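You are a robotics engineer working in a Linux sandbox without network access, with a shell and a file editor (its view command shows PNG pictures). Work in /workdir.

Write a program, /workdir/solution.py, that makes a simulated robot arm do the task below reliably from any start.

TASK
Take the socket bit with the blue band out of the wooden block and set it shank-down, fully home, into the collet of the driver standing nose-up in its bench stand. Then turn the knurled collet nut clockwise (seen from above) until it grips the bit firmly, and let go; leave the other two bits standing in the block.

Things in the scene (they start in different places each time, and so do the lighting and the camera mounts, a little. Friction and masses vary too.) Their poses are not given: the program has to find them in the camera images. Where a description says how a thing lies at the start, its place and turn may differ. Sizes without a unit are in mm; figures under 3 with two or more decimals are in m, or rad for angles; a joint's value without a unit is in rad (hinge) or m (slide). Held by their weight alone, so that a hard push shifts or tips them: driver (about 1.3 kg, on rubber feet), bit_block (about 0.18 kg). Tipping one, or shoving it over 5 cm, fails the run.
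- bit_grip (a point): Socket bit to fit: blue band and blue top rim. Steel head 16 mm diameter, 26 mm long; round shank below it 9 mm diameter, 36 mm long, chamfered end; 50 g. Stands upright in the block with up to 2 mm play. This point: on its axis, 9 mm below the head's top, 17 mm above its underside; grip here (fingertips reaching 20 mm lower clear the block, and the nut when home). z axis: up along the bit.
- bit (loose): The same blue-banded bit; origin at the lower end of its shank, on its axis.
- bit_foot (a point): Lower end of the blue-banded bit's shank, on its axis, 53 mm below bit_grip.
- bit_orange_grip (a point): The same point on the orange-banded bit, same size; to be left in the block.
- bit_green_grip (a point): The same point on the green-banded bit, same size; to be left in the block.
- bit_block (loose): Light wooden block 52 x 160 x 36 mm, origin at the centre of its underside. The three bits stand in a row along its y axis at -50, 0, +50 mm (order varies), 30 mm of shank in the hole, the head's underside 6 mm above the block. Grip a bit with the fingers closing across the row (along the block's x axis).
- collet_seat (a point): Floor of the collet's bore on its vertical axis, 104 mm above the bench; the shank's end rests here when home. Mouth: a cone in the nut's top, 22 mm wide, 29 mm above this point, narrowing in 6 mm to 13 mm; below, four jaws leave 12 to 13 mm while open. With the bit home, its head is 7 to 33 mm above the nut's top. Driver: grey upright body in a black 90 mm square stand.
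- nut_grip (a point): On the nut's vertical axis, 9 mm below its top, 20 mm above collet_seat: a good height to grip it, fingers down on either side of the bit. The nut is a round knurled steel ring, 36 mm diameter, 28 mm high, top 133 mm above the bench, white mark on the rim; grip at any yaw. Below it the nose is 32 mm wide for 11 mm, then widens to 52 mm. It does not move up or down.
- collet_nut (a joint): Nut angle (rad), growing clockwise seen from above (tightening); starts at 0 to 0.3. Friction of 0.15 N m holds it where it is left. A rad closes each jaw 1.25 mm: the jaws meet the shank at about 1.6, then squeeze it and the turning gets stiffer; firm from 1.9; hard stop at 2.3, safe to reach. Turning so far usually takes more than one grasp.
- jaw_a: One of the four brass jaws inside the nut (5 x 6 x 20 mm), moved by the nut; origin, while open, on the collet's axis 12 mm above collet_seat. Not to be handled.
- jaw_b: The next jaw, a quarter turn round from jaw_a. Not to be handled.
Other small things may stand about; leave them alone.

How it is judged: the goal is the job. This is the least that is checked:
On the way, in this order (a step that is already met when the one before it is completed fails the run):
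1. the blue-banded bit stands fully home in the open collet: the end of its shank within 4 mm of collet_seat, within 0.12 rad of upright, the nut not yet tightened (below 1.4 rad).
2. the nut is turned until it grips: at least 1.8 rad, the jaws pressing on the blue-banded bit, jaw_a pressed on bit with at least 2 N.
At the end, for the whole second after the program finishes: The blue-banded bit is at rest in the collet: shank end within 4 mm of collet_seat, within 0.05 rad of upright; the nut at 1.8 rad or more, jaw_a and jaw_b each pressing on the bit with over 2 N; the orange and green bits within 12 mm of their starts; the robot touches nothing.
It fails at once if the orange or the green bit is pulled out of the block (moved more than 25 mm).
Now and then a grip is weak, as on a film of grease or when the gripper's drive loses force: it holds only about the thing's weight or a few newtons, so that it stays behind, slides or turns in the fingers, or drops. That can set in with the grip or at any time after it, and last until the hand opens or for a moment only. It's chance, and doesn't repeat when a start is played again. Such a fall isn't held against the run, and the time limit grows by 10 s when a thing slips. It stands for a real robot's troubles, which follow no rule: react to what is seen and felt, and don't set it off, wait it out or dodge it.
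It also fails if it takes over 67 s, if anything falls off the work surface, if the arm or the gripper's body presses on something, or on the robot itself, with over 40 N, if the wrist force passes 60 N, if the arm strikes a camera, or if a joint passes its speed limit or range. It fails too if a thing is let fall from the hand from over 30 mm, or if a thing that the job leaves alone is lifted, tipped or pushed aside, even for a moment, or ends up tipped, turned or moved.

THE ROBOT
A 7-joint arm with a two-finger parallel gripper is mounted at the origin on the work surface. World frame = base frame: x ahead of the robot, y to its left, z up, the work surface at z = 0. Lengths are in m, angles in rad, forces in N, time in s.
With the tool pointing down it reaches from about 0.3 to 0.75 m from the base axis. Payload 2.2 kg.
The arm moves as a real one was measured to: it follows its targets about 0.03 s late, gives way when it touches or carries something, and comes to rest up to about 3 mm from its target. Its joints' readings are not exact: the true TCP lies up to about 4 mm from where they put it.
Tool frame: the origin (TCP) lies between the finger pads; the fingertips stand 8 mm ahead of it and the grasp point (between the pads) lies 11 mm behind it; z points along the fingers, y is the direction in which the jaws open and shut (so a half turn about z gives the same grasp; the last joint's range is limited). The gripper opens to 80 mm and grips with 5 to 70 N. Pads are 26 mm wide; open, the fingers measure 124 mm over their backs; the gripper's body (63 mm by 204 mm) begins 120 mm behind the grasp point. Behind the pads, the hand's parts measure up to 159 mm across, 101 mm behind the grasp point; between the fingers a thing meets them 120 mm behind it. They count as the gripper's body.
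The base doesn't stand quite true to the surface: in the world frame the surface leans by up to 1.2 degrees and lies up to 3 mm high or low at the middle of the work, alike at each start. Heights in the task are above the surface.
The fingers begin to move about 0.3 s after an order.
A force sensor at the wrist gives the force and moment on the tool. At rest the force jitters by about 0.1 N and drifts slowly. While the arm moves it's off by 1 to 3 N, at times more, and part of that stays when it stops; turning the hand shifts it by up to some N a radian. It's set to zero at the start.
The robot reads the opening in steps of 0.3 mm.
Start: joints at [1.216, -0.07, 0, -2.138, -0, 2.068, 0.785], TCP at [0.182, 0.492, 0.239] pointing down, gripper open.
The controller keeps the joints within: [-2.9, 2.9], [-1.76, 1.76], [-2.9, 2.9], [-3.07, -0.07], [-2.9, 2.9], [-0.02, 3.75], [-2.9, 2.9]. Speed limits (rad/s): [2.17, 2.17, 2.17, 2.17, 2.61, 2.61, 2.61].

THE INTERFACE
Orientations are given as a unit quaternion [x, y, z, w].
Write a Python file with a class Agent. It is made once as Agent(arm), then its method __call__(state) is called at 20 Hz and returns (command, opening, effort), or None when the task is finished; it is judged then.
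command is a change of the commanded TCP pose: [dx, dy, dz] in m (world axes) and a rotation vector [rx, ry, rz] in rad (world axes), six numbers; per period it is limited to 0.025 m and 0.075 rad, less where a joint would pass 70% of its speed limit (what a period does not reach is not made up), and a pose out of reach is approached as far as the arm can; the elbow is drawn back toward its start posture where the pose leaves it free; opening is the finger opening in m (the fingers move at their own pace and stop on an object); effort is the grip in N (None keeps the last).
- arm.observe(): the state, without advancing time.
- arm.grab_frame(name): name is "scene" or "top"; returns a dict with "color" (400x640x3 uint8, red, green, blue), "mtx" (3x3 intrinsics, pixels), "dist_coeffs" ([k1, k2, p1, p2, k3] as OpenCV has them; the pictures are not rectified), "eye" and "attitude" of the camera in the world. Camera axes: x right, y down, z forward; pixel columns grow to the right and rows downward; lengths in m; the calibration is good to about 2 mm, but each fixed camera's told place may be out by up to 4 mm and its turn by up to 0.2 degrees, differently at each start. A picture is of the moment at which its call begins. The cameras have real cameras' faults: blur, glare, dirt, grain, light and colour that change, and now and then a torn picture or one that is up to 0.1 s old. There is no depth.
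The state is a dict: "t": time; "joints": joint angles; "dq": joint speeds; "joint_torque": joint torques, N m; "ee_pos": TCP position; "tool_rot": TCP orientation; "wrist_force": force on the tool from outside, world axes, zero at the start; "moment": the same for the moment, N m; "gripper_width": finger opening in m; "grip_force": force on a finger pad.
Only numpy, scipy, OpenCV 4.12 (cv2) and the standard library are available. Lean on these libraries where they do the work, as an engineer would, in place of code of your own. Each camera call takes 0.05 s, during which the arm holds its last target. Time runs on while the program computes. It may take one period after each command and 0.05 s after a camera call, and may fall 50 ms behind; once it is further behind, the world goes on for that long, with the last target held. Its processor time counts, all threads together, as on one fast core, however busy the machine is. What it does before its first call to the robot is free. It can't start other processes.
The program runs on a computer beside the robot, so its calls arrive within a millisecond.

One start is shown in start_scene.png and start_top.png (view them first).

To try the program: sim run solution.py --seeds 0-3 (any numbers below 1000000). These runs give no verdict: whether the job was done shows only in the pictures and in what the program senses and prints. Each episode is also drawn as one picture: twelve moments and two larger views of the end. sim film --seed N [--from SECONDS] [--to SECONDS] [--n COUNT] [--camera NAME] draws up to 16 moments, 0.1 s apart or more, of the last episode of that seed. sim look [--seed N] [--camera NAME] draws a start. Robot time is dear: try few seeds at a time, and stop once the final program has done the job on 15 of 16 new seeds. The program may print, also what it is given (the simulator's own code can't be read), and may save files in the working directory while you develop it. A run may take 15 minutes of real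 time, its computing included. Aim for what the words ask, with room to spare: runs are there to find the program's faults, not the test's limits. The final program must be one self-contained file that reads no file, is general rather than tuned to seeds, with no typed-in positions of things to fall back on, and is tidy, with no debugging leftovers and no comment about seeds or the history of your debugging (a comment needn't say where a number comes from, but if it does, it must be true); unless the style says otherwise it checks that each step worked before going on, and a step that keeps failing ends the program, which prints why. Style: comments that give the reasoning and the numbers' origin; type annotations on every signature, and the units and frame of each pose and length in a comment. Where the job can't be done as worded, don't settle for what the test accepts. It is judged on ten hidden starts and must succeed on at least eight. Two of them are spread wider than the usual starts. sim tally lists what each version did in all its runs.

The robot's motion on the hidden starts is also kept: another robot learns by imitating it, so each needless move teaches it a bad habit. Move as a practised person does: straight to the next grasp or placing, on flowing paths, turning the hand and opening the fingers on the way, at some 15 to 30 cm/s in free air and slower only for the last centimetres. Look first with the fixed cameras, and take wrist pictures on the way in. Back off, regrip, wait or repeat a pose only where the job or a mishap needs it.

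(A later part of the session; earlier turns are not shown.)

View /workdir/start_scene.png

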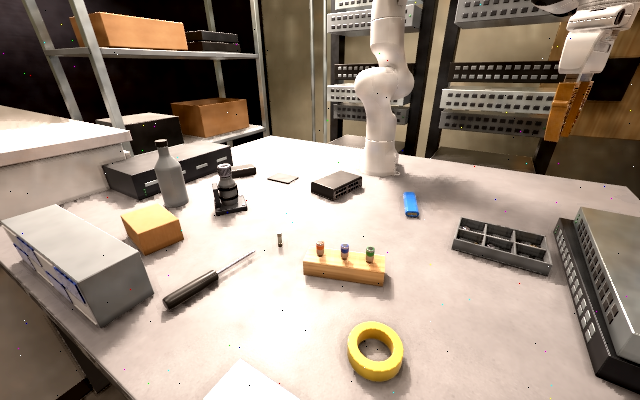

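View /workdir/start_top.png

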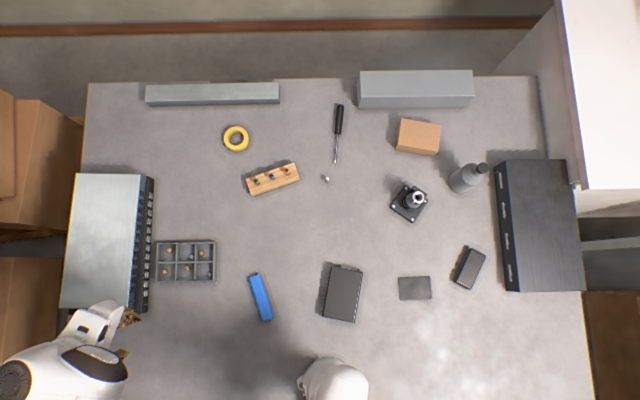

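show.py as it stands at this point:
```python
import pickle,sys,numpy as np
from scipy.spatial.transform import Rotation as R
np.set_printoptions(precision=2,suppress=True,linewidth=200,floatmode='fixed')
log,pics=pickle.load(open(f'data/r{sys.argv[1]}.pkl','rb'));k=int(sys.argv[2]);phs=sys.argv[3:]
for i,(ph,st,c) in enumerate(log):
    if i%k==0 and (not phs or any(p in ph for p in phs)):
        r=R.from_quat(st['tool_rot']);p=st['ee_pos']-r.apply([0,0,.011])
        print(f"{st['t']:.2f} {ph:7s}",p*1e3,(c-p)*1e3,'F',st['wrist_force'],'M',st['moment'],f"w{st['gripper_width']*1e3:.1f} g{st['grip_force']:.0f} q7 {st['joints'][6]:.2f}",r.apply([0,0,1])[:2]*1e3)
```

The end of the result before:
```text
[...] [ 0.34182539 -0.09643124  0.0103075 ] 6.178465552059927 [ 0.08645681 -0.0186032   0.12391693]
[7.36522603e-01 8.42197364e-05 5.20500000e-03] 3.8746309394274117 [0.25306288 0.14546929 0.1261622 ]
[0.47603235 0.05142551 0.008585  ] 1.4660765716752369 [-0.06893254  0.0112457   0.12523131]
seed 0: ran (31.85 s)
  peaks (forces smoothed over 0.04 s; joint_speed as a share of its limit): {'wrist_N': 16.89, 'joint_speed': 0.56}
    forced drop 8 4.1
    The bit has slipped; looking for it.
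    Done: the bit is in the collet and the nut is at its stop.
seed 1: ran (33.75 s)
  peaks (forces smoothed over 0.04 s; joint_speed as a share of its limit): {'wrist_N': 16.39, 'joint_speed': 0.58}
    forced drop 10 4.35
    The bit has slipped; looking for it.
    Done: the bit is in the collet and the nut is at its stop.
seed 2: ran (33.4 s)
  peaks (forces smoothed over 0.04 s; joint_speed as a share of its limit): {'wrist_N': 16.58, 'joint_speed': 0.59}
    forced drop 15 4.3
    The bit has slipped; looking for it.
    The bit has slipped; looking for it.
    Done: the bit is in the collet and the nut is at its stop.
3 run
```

```bash
cd /workdir; grep drawn run.log; for s in 0 1 2; do python3 show.py $s 3 feel_down | cut -c1-185| sed 's/fit_bit.fetch_fallen.//' | tail -16; echo; done; python3 show.py 2 8 | cut -c1-200 | sed 's/fit_bit.//'; sim film --seed 2 --from 4 --to 30 --n 16
```

```text
seed 0 drawn, picture: /workdir/pics/film_55_0.png
seed 1 drawn, picture: /workdir/pics/film_55_1.png
seed 2 drawn, picture: /workdir/pics/film_55_2.png
12.90 feel_down [553.19  69.98  38.25] [ 2.90  0.66 -1.67] F [ 2.02 -0.69 -0.08] M [ 0.01 -0.06 -0.01] w34.1 g0 q7 -0.03 [-2.17  0.08]
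13.05 feel_down [553.16  69.95  33.16] [ 2.94  0.69 -1.83] F [ 2.23 -0.95  0.17] M [-0.01 -0.07 -0.00] w34.1 g0 q7 -0.03 [-2.19  0.34]
13.20 feel_down [553.07  69.90  27.84] [ 3.02  0.74 -1.76] F [ 2.02 -0.68  0.28] M [ 0.01 -0.07 -0.02] w34.1 g0 q7 -0.03 [-2.19  0.47]
13.35 feel_down [552.95  69.88  22.57] [ 3.15  0.76 -1.72] F [ 2.11 -0.79  0.22] M [ 0.00 -0.05 -0.00] w34.1 g0 q7 -0.03 [-2.09  0.40]
13.50 feel_down [552.89  69.87  17.52] [ 3.20  0.77 -1.80] F [-0.14 -0.72  8.13] M [-0.02  0.58 -0.01] w34.1 g5 q7 -0.03 [-1.62  0.43]
13.65 feel_down [553.01  69.92  18.03] [ 1.90  0.65 -2.23] F [ 2.31 -0.82  2.09] M [-0.01 -0.15 -0.01] w34.1 g1 q7 -0.03 [-0.93  0.68]
19.80 insert/feel_down [ 446.88 -115.73  197.23] [ 1.81  0.71 -1.63] F [-2.35 -7.28 -6.35] M [ 2.32  0.27 -0.07] w12.6 g40 q7 0.41 [ 155.22 -987.86]
19.95 insert/feel_down [ 446.00 -116.33  191.06] [ 2.62  1.20 -0.71] F [-2.75 -8.12 -6.72] M [ 2.39  0.28 -0.12] w12.6 g40 q7 0.42 [ 156.22 -987.71]
20.10 insert/feel_down [ 446.39 -116.21  185.72] [ 2.22  1.08 -0.61] F [-2.12 -7.81 -6.82] M [ 2.37  0.28 -0.06] w12.6 g40 q7 0.43 [ 155.87 -987.77]
20.25 insert/feel_down [ 446.58 -116.20  180.88] [ 2.30  0.98 -0.92] F [-2.47 -7.69 -6.85] M [ 2.37  0.27 -0.08] w12.6 g40 q7 0.44 [ 155.90 -987.76]
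20.40 insert/feel_down [ 446.55 -116.33  175.44] [ 2.33  1.11 -0.73] F [-2.52 -7.78 -6.53] M [ 2.34  0.28 -0.13] w12.6 g40 q7 0.45 [ 155.78 -987.78]
20.55 insert/feel_down [ 446.41 -116.42  170.35] [ 2.47  1.19 -0.85] F [-2.37 -8.10 -6.88] M [ 2.35  0.27 -0.12] w12.6 g40 q7 0.45 [ 155.37 -987.85]
20.70 insert/feel_down [ 446.54 -116.62  165.10] [ 2.57  1.22 -0.86] F [-2.37 -7.68 -7.04] M [ 2.34  0.29 -0.18] w12.6 g40 q7 0.46 [ 155.15 -987.88]
20.85 insert/feel_down [ 446.47 -116.57  159.81] [ 2.64  1.17 -0.80] F [-2.75 -8.05 -6.28] M [ 2.35  0.26 -0.19] w12.6 g40 q7 0.47 [ 154.93 -987.91]
21.00 insert/feel_down [ 446.60 -116.72  156.40] [ 2.33  1.54 -1.88] F [-3.47 -7.26 -3.73] M [ 1.45  0.16 -0.34] w12.6 g40 q7 0.47 [ 154.96 -987.92]
21.15 insert/feel_down [ 446.41 -116.11  156.50] [ 2.31  1.03 -0.15] F [-2.82 -8.16 -5.18] M [ 1.85  0.22 -0.29] w12.6 g40 q7 0.47 [ 154.05 -988.06]

14.10 feel_down [501.49 -19.71  33.91] [ 3.12  1.06 -1.94] F [-4.24 -0.44  0.23] M [ 0.09  0.03 -0.01] w34.1 g0 q7 0.45 [-2.84 -3.04]
14.25 feel_down [501.38 -19.72  28.61] [ 3.23  1.06 -1.89] F [-4.11 -0.81  0.69] M [ 0.07  0.03 -0.01] w34.1 g0 q7 0.45 [-2.84 -3.04]
14.40 feel_down [501.25 -19.70  23.39] [ 3.36  1.05 -1.83] F [-4.36 -0.55  0.30] M [ 0.08  0.06 -0.03] w34.1 g0 q7 0.45 [-2.72 -3.05]
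14.55 feel_down [501.11 -19.70  18.22] [ 3.50  1.04 -1.91] F [-5.62 -0.40  6.38] M [ 0.13  0.42 -0.01] w34.1 g4 q7 0.45 [-2.42 -3.00]
14.70 feel_down [501.27 -19.63  18.68] [ 2.05  0.98 -2.10] F [-3.56 -0.81  1.40] M [ 0.00 -0.05 -0.02] w34.1 g1 q7 0.45 [-1.56 -1.48]
21.75 insert/feel_down [ 601.47 -155.81  196.93] [ 2.17  0.76 -1.50] F [ 0.71  7.88 -0.76] M [2.25 0.29 0.03] w12.6 g40 q7 0.20 [ 161.00 -986.94]
21.90 insert/feel_down [ 600.84 -156.23  190.21] [ 2.91  1.05 -0.03] F [-0.18  7.64 -1.51] M [ 2.34  0.31 -0.00] w12.6 g40 q7 0.21 [ 161.46 -986.87]
22.05 insert/feel_down [ 601.15 -156.15  185.05] [ 2.46  0.88 -0.12] F [ 0.82  7.74 -1.52] M [2.34 0.30 0.01] w12.6 g40 q7 0.21 [ 161.25 -986.90]
22.20 insert/feel_down [ 601.12 -156.10  180.18] [ 2.58  0.92 -0.50] F [ 0.58  7.90 -1.25] M [2.31 0.30 0.02] w12.6 g40 q7 0.22 [ 161.21 -986.91]
22.35 insert/feel_down [ 601.07 -157.17  176.47] [ 2.87  1.62 -1.34] F [0.13 6.53 0.34] M [ 1.75  0.22 -0.16] w12.6 g40 q7 0.22 [ 159.58 -987.18]
22.50 insert/feel_down [ 600.81 -158.55  173.62] [ 2.92  2.03 -1.90] F [-0.40  6.29  0.78] M [ 1.65  0.21 -0.28] w12.6 g40 q7 0.23 [ 158.15 -987.42]
22.65 insert/feel_down [ 600.63 -159.66  169.37] [ 2.83  1.95 -1.13] F [ 0.22  5.91 -0.59] M [ 2.10  0.27 -0.10] w12.6 g40 q7 0.23 [ 159.33 -987.22]
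22.80 insert/feel_down [ 600.67 -160.57  163.85] [ 2.88  1.63 -0.55] F [ 0.23  7.39 -1.11] M [ 2.23  0.30 -0.10] w12.6 g40 q7 0.24 [ 160.00 -987.11]
22.95 insert/feel_down [ 600.65 -160.76  158.62] [ 3.00  1.37 -0.47] F [ 0.49  7.67 -0.68] M [ 2.23  0.30 -0.13] w12.6 g40 q7 0.24 [ 159.80 -987.14]
23.10 insert/feel_down [ 600.61 -160.93  153.68] [ 2.95  1.44 -0.47] F [-0.31  8.42 -1.21] M [ 1.97  0.27 -0.16] w12.6 g40 q7 0.25 [ 159.62 -987.17]
23.25 insert/feel_down [ 600.60 -160.62  153.46] [ 2.30  1.36 -2.36] F [0.20 7.17 1.69] M [ 1.33  0.15 -0.12] w12.6 g40 q7 0.25 [ 159.23 -987.24]

14.55 feel_down [648.43 -28.63  22.90] [ 3.09  0.62 -1.54] F [-0.64 -0.51 -0.14] M [ 0.02 -0.01 -0.02] w34.1 g0 q7 -0.20 [-1.78  0.29]
14.70 feel_down [648.35 -28.65  17.86] [ 3.17  0.64 -1.59] F [-0.09 -0.60  0.85] M [ 0.03  0.02 -0.01] w34.1 g0 q7 -0.20 [-1.52  0.23]
14.85 feel_down [648.69 -28.66  15.63] [ 2.45  0.70 -1.60] F [-2.29 -0.41  4.68] M [ 0.08  0.62 -0.02] w34.1 g2 q7 -0.20 [-0.16  0.18]
15.00 feel_down [648.52 -28.65  15.96] [ 1.62  0.74 -0.22] F [-1.49 -0.38  2.93] M [ 0.07  0.34 -0.02] w34.1 g2 q7 -0.20 [-0.33  0.06]
21.15 insert/feel_down [ 593.63 -109.06  194.94] [ 2.35  0.85 -1.22] F [-0.45  1.53 -0.77] M [ 2.13  0.47 -0.01] w10.6 g40 q7 0.23 [ 231.19 -972.89]
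21.30 insert/feel_down [ 593.39 -109.36  188.33] [2.72 1.11 0.14] F [-0.23  2.22 -1.59] M [ 2.19  0.48 -0.03] w10.6 g40 q7 0.24 [ 231.60 -972.80]
21.45 insert/feel_down [ 593.99 -108.99  183.67] [ 2.50  0.85 -0.45] F [-0.22  1.72 -0.97] M [2.16 0.47 0.00] w10.6 g40 q7 0.24 [ 231.35 -972.86]
21.60 insert/feel_down [ 594.21 -109.11  178.48] [ 2.69  0.98 -0.42] F [-0.46  1.65 -0.94] M [ 2.14  0.47 -0.04] w10.6 g40 q7 0.25 [ 231.31 -972.87]
21.75 insert/feel_down [ 593.29 -109.82  175.19] [ 3.23  1.48 -0.94] F [-1.75  1.18  0.74] M [ 1.61  0.39 -0.49] w10.6 g40 q7 0.25 [ 228.01 -973.66]
21.90 insert/feel_down [ 592.57 -110.11  173.22] [ 3.09  1.23 -1.60] F [-2.00  0.90  1.20] M [ 1.57  0.41 -0.67] w10.6 g40 q7 0.25 [ 226.74 -973.96]
22.05 insert/feel_down [ 591.67 -110.75  171.31] [ 2.95  1.31 -1.89] F [-1.77  0.85  1.27] M [ 1.48  0.37 -0.68] w10.6 g40 q7 0.26 [ 226.31 -974.05]
22.20 insert/feel_down [ 590.79 -111.31  167.00] [ 2.94  1.27 -0.49] F [-1.67  1.40 -0.30] M [ 2.03  0.49 -0.47] w10.6 g40 q7 0.26 [ 227.23 -973.83]
22.35 insert/feel_down [ 590.31 -111.60  162.49] [ 2.98  1.28 -0.46] F [-0.61  1.49 -0.83] M [ 2.08  0.47 -0.22] w10.6 g40 q7 0.27 [ 229.51 -973.30]
22.50 insert/feel_down [ 590.15 -111.76  157.66] [ 3.06  1.08 -0.43] F [-0.91  1.27 -1.07] M [ 2.08  0.47 -0.24] w10.6 g40 q7 0.27 [ 229.84 -973.22]
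22.65 insert/feel_down [ 590.07 -112.00  152.43] [ 3.02  1.00 -0.38] F [-0.96  1.59 -0.72] M [ 2.10  0.48 -0.20] w10.6 g40 q7 0.28 [ 229.77 -973.23]
22.80 insert/feel_down [ 590.03 -111.98  151.51] [ 2.57  1.16 -1.69] F [-1.02  1.63  1.83] M [ 1.31  0.30 -0.25] w10.6 g40 q7 0.28 [ 229.19 -973.38]

0.00         [182.13 491.35 249.29] [2.50 1.30 0.00] F [0.00 0.00 0.00] M [ 0.00  0.01 -0.00] w80.5 g0 q7 0.79 [-0.62 -1.64]
0.70 pick/glide [222.81 454.78 249.17] [ 7.16 -5.12 -0.83] F [0.36 0.82 0.58] M [0.07 0.05 0.01] w74.3 g0 q7 0.71 [-2.92 -3.61]
1.10 pick/glide [301.49 379.33 242.85] [ 6.70 -3.86 -0.85] F [-0.12 -0.32  0.41] M [0.03 0.01 0.02] w44.4 g0 q7 0.62 [-3.48 -2.17]
1.50 pick/glide [377.75 304.15 230.70] [ 8.18 -2.39 -2.09] F [ 0.10 -1.03 -0.55] M [0.03 0.03 0.01] w44.1 g0 q7 0.57 [-2.51  0.85]
1.90 pick/glide [454.11 230.80 207.32] [ 8.21 -1.48 -2.52] F [-1.06 -0.89  1.59] M [ 0.05  0.03 -0.01] w44.1 g0 q7 0.50 [ 0.71 -3.23]
2.30 pick/glide [524.93 163.03 164.57] [ 8.09 -0.75 -5.04] F [ 0.27 -0.93  0.67] M [ 0.04 -0.00 -0.01] w44.1 g0 q7 0.36 [-0.29 -4.73]
2.70 pick/glide [554.81 137.11  81.80] [ 2.88  1.77 -1.20] F [-0.84 -0.68 -1.24] M [ 0.10  0.01 -0.01] w44.1 g0 q7 0.25 [-3.97 -6.95]
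3.10 pick/close_on_bit [554.85 138.18  61.92] [ 2.91  0.72 -0.70] F [-0.58 -0.69 -0.41] M [ 0.07  0.02 -0.02] w44.1 g0 q7 0.24 [-2.16 -0.38]
3.50 pick/close_on_bit [555.36 137.59  61.05] [2.61 0.66 0.45] F [-0.32 -0.82 -0.11] M [ 0.07 -0.02 -0.03] w13.4 g15 q7 0.25 [-1.77  0.34]
3.90 place/carry [557.23 138.04 101.68] [ 0.88 -0.68  8.78] F [-0.75  0.12 -1.07] M [ 0.11  0.01 -0.00] w12.6 g17 q7 0.28 [4.84 2.55]
4.30 place/carry [565.65  78.05 188.67] [ 2.61 -4.43  3.47] F [ 0.04 -0.38 -0.57] M [ 0.07  0.00 -0.03] w12.6 g17 q7 0.20 [3.50 1.09]
4.70 place/carry [579.76 -23.18 223.93] [ 4.62 -4.43  0.11] F [-0.66 -1.23  1.22] M [ 0.09  0.03 -0.01] w18.8 g0 q7 0.03 [ 3.96 -3.35]
5.10 release [592.26 -96.41 221.50] [2.02 6.62 1.99] F [-0.30 -2.89 -1.31] M [-0.16  0.09 -0.01] w0.5 g0 q7 -0.11 [ 0.08 -1.42]
5.50 release [592.59 -90.88 222.96] [1.69 1.10 0.52] F [-1.13 -0.86 -0.01] M [ 0.04  0.02 -0.02] w21.2 g0 q7 -0.10 [0.49 1.04]
5.90 glide [593.11 -90.50 227.50] [1.16 0.72 6.48] F [-0.43 -1.13 -1.58] M [ 0.04  0.00 -0.01] w55.5 g0 q7 -0.09 [2.91 0.36]
6.30 glide [591.75 -90.10 266.40] [2.52 0.32 1.02] F [-0.29 -0.95 -0.60] M [ 0.07  0.05 -0.02] w56.0 g0 q7 -0.08 [1.84 1.51]
6.85 fetch_fallen/glide [577.85 -67.32 260.43] [-3.85  6.37  0.47] F [ 0.91 -1.79 -0.04] M [-0.08 -0.10 -0.03] w56.0 g0 q7 -0.05 [-6.00  3.89]
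7.25 fetch_fallen/glide [515.28  20.92 255.75] [-2.60  5.31 -0.57] F [-0.62 -1.44  0.50] M [ 0.00  0.00 -0.02] w56.0 g0 q7 0.06 [-5.48  2.14]
7.65 fetch_fallen/glide [452.82 108.46 253.02] [-2.25  6.08 -0.53] F [-0.23 -1.35  0.21] M [ 0.01 -0.00 -0.02] w56.0 g0 q7 0.12 [-3.79 -3.37]
8.05 fetch_fallen/glide [390.41 196.73 251.29] [-1.96  6.13 -0.37] F [-0.07 -0.04  0.74] M [ 0.02  0.01 -0.00] w56.0 g0 q7 0.18 [-2.06 -3.60]
8.45 fetch_fallen/glide [327.40 284.10 249.90] [-1.08  7.10  0.09] F [ 1.11 -1.52 -0.60] M [-0.00 -0.00 -0.01] w56.0 g0 q7 0.27 [ 0.62 -2.65]
8.85 fetch_fallen/glide [265.06 371.94 249.47] [-0.88  7.60  0.02] F [-0.33 -0.46  0.32] M [ 0.00 -0.02  0.01] w56.0 g0 q7 0.43 [ 0.96 -0.17]
9.25 fetch_fallen/glide [204.16 458.04 249.07] [1.45 4.78 0.23] F [-0.09  1.10 -0.21] M [0.09 0.08 0.01] w56.0 g0 q7 0.66 [-1.99  3.81]
9.65 fetch_fallen/glide [182.97 490.37 249.29] [2.26 1.41 0.00] F [ 0.30 -0.37  0.33] M [ 0.00 -0.01 -0.00] w56.0 g0 q7 0.75 [-1.27  2.67]
10.20 fetch_fallen/glide [204.20 470.37 248.85] [ 4.97 -5.07  0.44] F [-0.86 -0.14 -0.08] M [0.08 0.04 0.01] w56.0 g0 q7 0.71 [ 1.19 -5.16]
10.60 fetch_fallen/glide [274.19 390.46 249.30] [ 6.28 -4.60 -0.08] F [-0.31  0.24 -0.22] M [ 0.06  0.05 -0.01] w34.1 g0 q7 0.53 [-3.51 -2.46]
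11.00 fetch_fallen/glide [346.15 309.72 248.87] [ 6.46 -4.24 -0.07] F [-0.18 -0.14 -0.16] M [ 0.03  0.01 -0.01] w34.1 g0 q7 0.39 [-2.90 -1.08]
11.40 fetch_fallen/glide [416.74 228.49 247.68] [ 7.99 -3.38 -0.22] F [-0.24 -0.73  0.65] M [ 0.03  0.01 -0.01] w34.1 g0 q7 0.26 [-0.42  0.94]
11.80 fetch_fallen/glide [488.66 147.42 244.19] [ 8.17 -2.64 -0.36] F [-0.98 -0.38  0.77] M [0.04 0.01 0.01] w34.1 g0 q7 0.13 [ 1.95 -2.59]
12.20 fetch_fallen/glide [560.66  67.43 234.28] [ 7.94 -2.63 -0.67] F [ 0.30 -1.29  0.43] M [0.05 0.01 0.01] w34.1 g0 q7 -0.02 [ 5.34 -4.16]
12.60 fetch_fallen/glide [626.39  -7.70 199.66] [ 7.87 -0.66 -5.99] F [-0.52 -1.64  1.00] M [-0.01 -0.05  0.01] w34.1 g0 q7 -0.17 [-1.27 -5.03]
13.00 fetch_fallen/glide [647.65 -28.35 100.78] [ 3.48  1.19 -3.08] F [-0.49 -0.74 -0.97] M [0.06 0.02 0.00] w34.1 g0 q7 -0.22 [-5.25 -5.67]
13.40 fetch_fallen/feel_down [648.66 -27.84  62.16] [ 2.66  0.40 -0.60] F [-0.26 -0.71  0.09] M [ 0.06  0.01 -0.03] w34.1 g0 q7 -0.22 [-1.40 -0.37]
13.80 fetch_fallen/feel_down [648.72 -28.51  48.79] [ 2.79  0.50 -1.23] F [-0.19 -0.73 -0.11] M [ 0.04  0.01 -0.00] w34.1 g0 q7 -0.22 [-1.66  0.37]
14.20 fetch_fallen/feel_down [648.63 -28.59  35.11] [ 2.89  0.58 -1.50] F [-0.28 -0.74  0.16] M [0.03 0.01 0.00] w34.1 g0 q7 -0.21 [-1.79  0.36]
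14.60 fetch_fallen/feel_down [648.41 -28.64  21.17] [ 3.10  0.63 -1.57] F [-0.34 -0.29  0.48] M [ 0.01  0.01 -0.02] w34.1 g0 q7 -0.20 [-1.67  0.25]
15.00 fetch_fallen/feel_down [648.52 -28.65  15.96] [ 1.62  0.74 -0.22] F [-1.49 -0.38  2.93] M [ 0.07  0.34 -0.02] w34.1 g2 q7 -0.20 [-0.33  0.06]
15.40 fetch_fallen/close_on_bit [648.58 -28.68  17.65] [1.49 0.79 0.74] F [-0.50 -0.43  0.07] M [ 0.03  0.01 -0.00] w31.7 g0 q7 -0.19 [ 1.14 -0.21]
15.80 fetch_fallen/carry [649.10 -28.78  22.22] [0.97 0.90 6.78] F [-0.31  0.04 -1.92] M [ 0.03  0.04 -0.02] w10.6 g40 q7 -0.18 [ 2.55 -0.66]
16.20 fetch_fallen/carry [648.48 -28.33 109.89] [1.60 0.46 1.54] F [-0.22 -1.16  0.34] M [ 0.03  0.00 -0.01] w10.6 g40 q7 -0.17 [5.05 1.04]
16.60 fetch_fallen/carry [648.10 -28.42 139.39] [1.97 0.53 1.18] F [-0.38 -0.58 -0.53] M [ 0.04  0.02 -0.01] w10.6 g40 q7 -0.17 [1.51 0.74]
17.00 fetch_fallen/carry [646.07 -31.99 170.33] [ 0.77 -0.70  2.77] F [ 0.72 -0.76 -0.95] M [ 0.05 -0.01 -0.02] w10.6 g40 q7 -0.32 [ 2.91 -2.53]
17.40 fetch_fallen/carry [632.63 -53.91 203.69] [-0.86 -1.18  1.28] F [ 0.41  0.79 -0.37] M [ 0.02 -0.02 -0.01] w10.6 g40 q7 -0.80 [ 1.57 -2.61]
17.80 fetch_fallen/carry [609.93 -87.65 217.09] [-0.55 -0.72  0.50] F [-0.01  0.42 -0.39] M [-0.02 -0.04  0.02] w10.6 g40 q7 -1.15 [ 0.12 -2.46]
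18.20 fetch_fallen/carry [ 595.07 -108.44  218.52] [1.51 1.03 0.44] F [ 0.22  0.65 -0.39] M [-0.04 -0.03  0.02] w10.6 g40 q7 -1.19 [-1.81 -3.64]
18.60 fetch_fallen/carry [ 595.24 -109.59  217.41] [ 1.00  1.67 -0.00] F [ 0.32  0.25 -0.89] M [-0.04 -0.03  0.02] w10.6 g40 q7 -1.18 [  5.12 -22.23]
19.00 fetch_fallen/carry [ 595.09 -107.27  214.45] [ 1.15 -0.65 -0.48] F [ 0.34  1.04 -1.02] M [0.54 0.12 0.02] w10.6 g40 q7 -0.89 [  65.48 -282.19]
19.40 fetch_fallen/carry [ 592.57 -107.24  210.79] [ 3.67 -0.68 -0.26] F [-0.42  1.52 -0.57] M [ 1.41  0.34 -0.04] w10.6 g40 q7 -0.37 [ 153.98 -653.85]
19.80 fetch_fallen/carry [ 591.64 -107.90  205.86] [ 4.59 -0.03  1.24] F [-0.25  1.86 -0.63] M [ 1.99  0.43 -0.02] w10.6 g40 q7 0.03 [ 213.52 -905.57]
20.20 fetch_fallen/carry [ 592.56 -108.60  201.46] [3.67 0.68 2.20] F [-0.03  2.31 -1.57] M [ 2.18  0.47 -0.00] w10.6 g40 q7 0.20 [ 229.19 -971.49]
20.60 fetch_fallen/carry [ 594.31 -108.91  200.07] [1.93 0.98 0.27] F [ 0.00  1.76 -1.18] M [ 2.17  0.46 -0.02] w10.6 g40 q7 0.23 [ 230.80 -972.99]
21.00 fetch_fallen/carry [ 594.14 -108.79  198.55] [2.10 0.87 0.42] F [-0.02  1.73 -1.06] M [ 2.15  0.45 -0.01] w10.6 g40 q7 0.23 [ 231.00 -972.95]
21.40 fetch_fallen/insert/feel_down [ 593.82 -109.09  185.15] [ 2.51  0.98 -0.18] F [ 0.01  1.68 -1.43] M [ 2.16  0.45 -0.00] w10.6 g40 q7 0.24 [ 231.42 -972.84]
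21.80 fetch_fallen/insert/feel_down [ 593.01 -109.91  174.55] [ 3.24  1.41 -1.25] F [-1.80  1.10  0.76] M [ 1.54  0.39 -0.55] w10.6 g40 q7 0.25 [ 227.63 -973.75]
22.20 fetch_fallen/insert/feel_down [ 590.79 -111.31  167.00] [ 2.94  1.27 -0.49] F [-1.67  1.40 -0.30] M [ 2.03  0.49 -0.47] w10.6 g40 q7 0.26 [ 227.23 -973.83]
22.60 fetch_fallen/insert/feel_down [ 590.11 -111.97  154.20] [ 3.02  1.16 -0.42] F [-0.81  1.00 -1.02] M [ 2.10  0.47 -0.23] w10.6 g40 q7 0.28 [ 229.67 -973.26]
23.00 release [ 590.08 -112.02  151.73] [ 2.52  1.19 -0.23] F [-1.68  1.71  0.48] M [ 1.79  0.42 -0.45] w10.6 g40 q7 0.28 [ 227.70 -973.73]
23.40 release [ 590.78 -111.53  151.41] [1.83 0.70 0.09] F [-0.10  2.05 -0.35] M [1.97 0.43 0.02] w26.3 g0 q7 0.28 [ 231.19 -972.90]
23.80 glide [ 591.04 -111.56  151.99] [1.56 0.73 0.77] F [-0.15  1.58 -0.02] M [ 1.96  0.41 -0.01] w55.7 g0 q7 0.27 [ 230.49 -973.06]
24.20 glide [ 592.22 -109.60  159.41] [ 0.38 -1.22  0.44] F [0.13 1.53 0.17] M [1.93 0.41 0.01] w56.0 g0 q7 0.19 [ 227.39 -959.05]
24.60 glide [ 592.22 -111.27  168.61] [ 0.38  0.45 -1.03] F [ 0.20  1.87 -0.09] M [1.64 0.36 0.00] w56.0 g0 q7 -0.06 [ 197.38 -820.46]
25.00 glide [ 590.12 -113.82  175.96] [ 2.49  3.00 -0.64] F [ 0.19  2.33 -0.01] M [ 0.97  0.23 -0.02] w56.0 g0 q7 -0.57 [ 121.94 -500.04]
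25.40 glide [ 588.86 -113.70  183.67] [ 3.75  2.87 -0.62] F [0.21 0.85 0.17] M [0.25 0.03 0.01] w56.0 g0 q7 -1.08 [  38.23 -148.23]
25.80 glide [ 590.53 -113.20  190.68] [2.07 2.37 0.11] F [0.13 0.40 0.23] M [-0.06 -0.04 -0.00] w56.0 g0 q7 -1.24 [ 2.66 -2.47]
26.20 glide [ 591.22 -111.74  195.45] [1.38 0.92 0.43] F [0.14 0.53 0.16] M [-0.03 -0.04  0.03] w56.0 g0 q7 -1.24 [3.54 0.56]
26.75 glide [ 593.04 -114.79  197.01] [ 3.73 -1.97 -0.50] F [-0.15  1.00  0.35] M [ 0.06 -0.02  0.00] w56.0 g0 q7 -1.24 [ 5.25 -0.78]
27.15 tighten/glide [ 595.96 -120.00  179.01] [ 3.14 -0.09 -8.76] F [0.39 1.16 1.47] M [ 0.03 -0.06  0.00] w56.0 g0 q7 -1.25 [-2.76 -0.09]
27.55 tighten/glide [ 596.93 -121.22  129.89] [ 2.17  1.13 -1.85] F [0.15 0.46 0.51] M [-0.01 -0.07  0.01] w56.0 g0 q7 -1.25 [-0.75 -3.75]
27.95 tighten/turn_nut [ 594.20 -121.44  125.34] [3.90 1.12 0.63] F [-5.47  1.04  3.11] M [-0.09  1.78 -0.03] w40.2 g3 q7 -1.25 [-6.99 -0.34]
28.35 tighten/turn_nut [ 590.47 -121.95  124.82] [-1.13  2.02 -7.21] F [ 1.31  0.39 13.46] M [-0.03 -0.10  0.22] w31.0 g60 q7 -1.07 [ 6.35 -0.68]
28.75 tighten/turn_nut [ 590.34 -121.91  124.69] [-2.01  2.11 -9.17] F [ 2.42 -0.29 15.25] M [-0.07 -0.32  0.17] w31.2 g60 q7 -0.64 [ 9.44 -0.71]
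29.15 tighten/turn_nut [ 590.48 -121.96  124.67] [-0.57  1.99 -9.93] F [ 0.82 -1.54 16.91] M [-0.07 -0.08  0.16] w31.2 g60 q7 -0.21 [10.76 -0.41]
29.55 tighten/turn_nut [ 590.61 -122.07  124.73] [-0.46  1.96 -9.29] F [ 0.16 -1.39 16.02] M [-0.06 -0.03  0.17] w31.0 g60 q7 0.23 [11.31 -0.28]
29.95 tighten/turn_nut [ 590.61 -122.20  124.73] [-0.51  1.65 -9.49] F [-1.73 -2.01 16.30] M [-0.04 -0.02  0.19] w31.0 g60 q7 0.60 [10.96 -0.96]
30.35 tighten/turn_nut [ 590.59 -122.26  124.74] [-0.60  1.03 -9.43] F [-1.69 -1.20 16.27] M [-0.04 -0.02  0.23] w31.0 g60 q7 0.82 [10.89 -0.98]
30.75 tighten/turn_nut [ 591.03 -122.32  125.48] [ 2.42  0.20 -0.99] F [-1.95 -0.81  1.41] M [0.08 0.06 0.27] w31.0 g60 q7 0.92 [1.69 1.43]
31.15 glide   [ 592.01 -122.73  128.27] [1.44 0.60 6.73] F [-2.09 -0.96 -1.98] M [ 0.15 -0.04 -0.02] w55.5 g0 q7 0.93 [2.63 0.59]
31.55 glide   [ 590.93 -122.17  193.72] [ 2.52  0.05 -1.35] F [-2.86 -0.88  0.49] M [ 0.13  0.00 -0.02] w56.0 g0 q7 0.95 [2.75 2.97]
picture: /workdir/pics/part_0_2.png
```

View /workdir/pics/part_0_2.png

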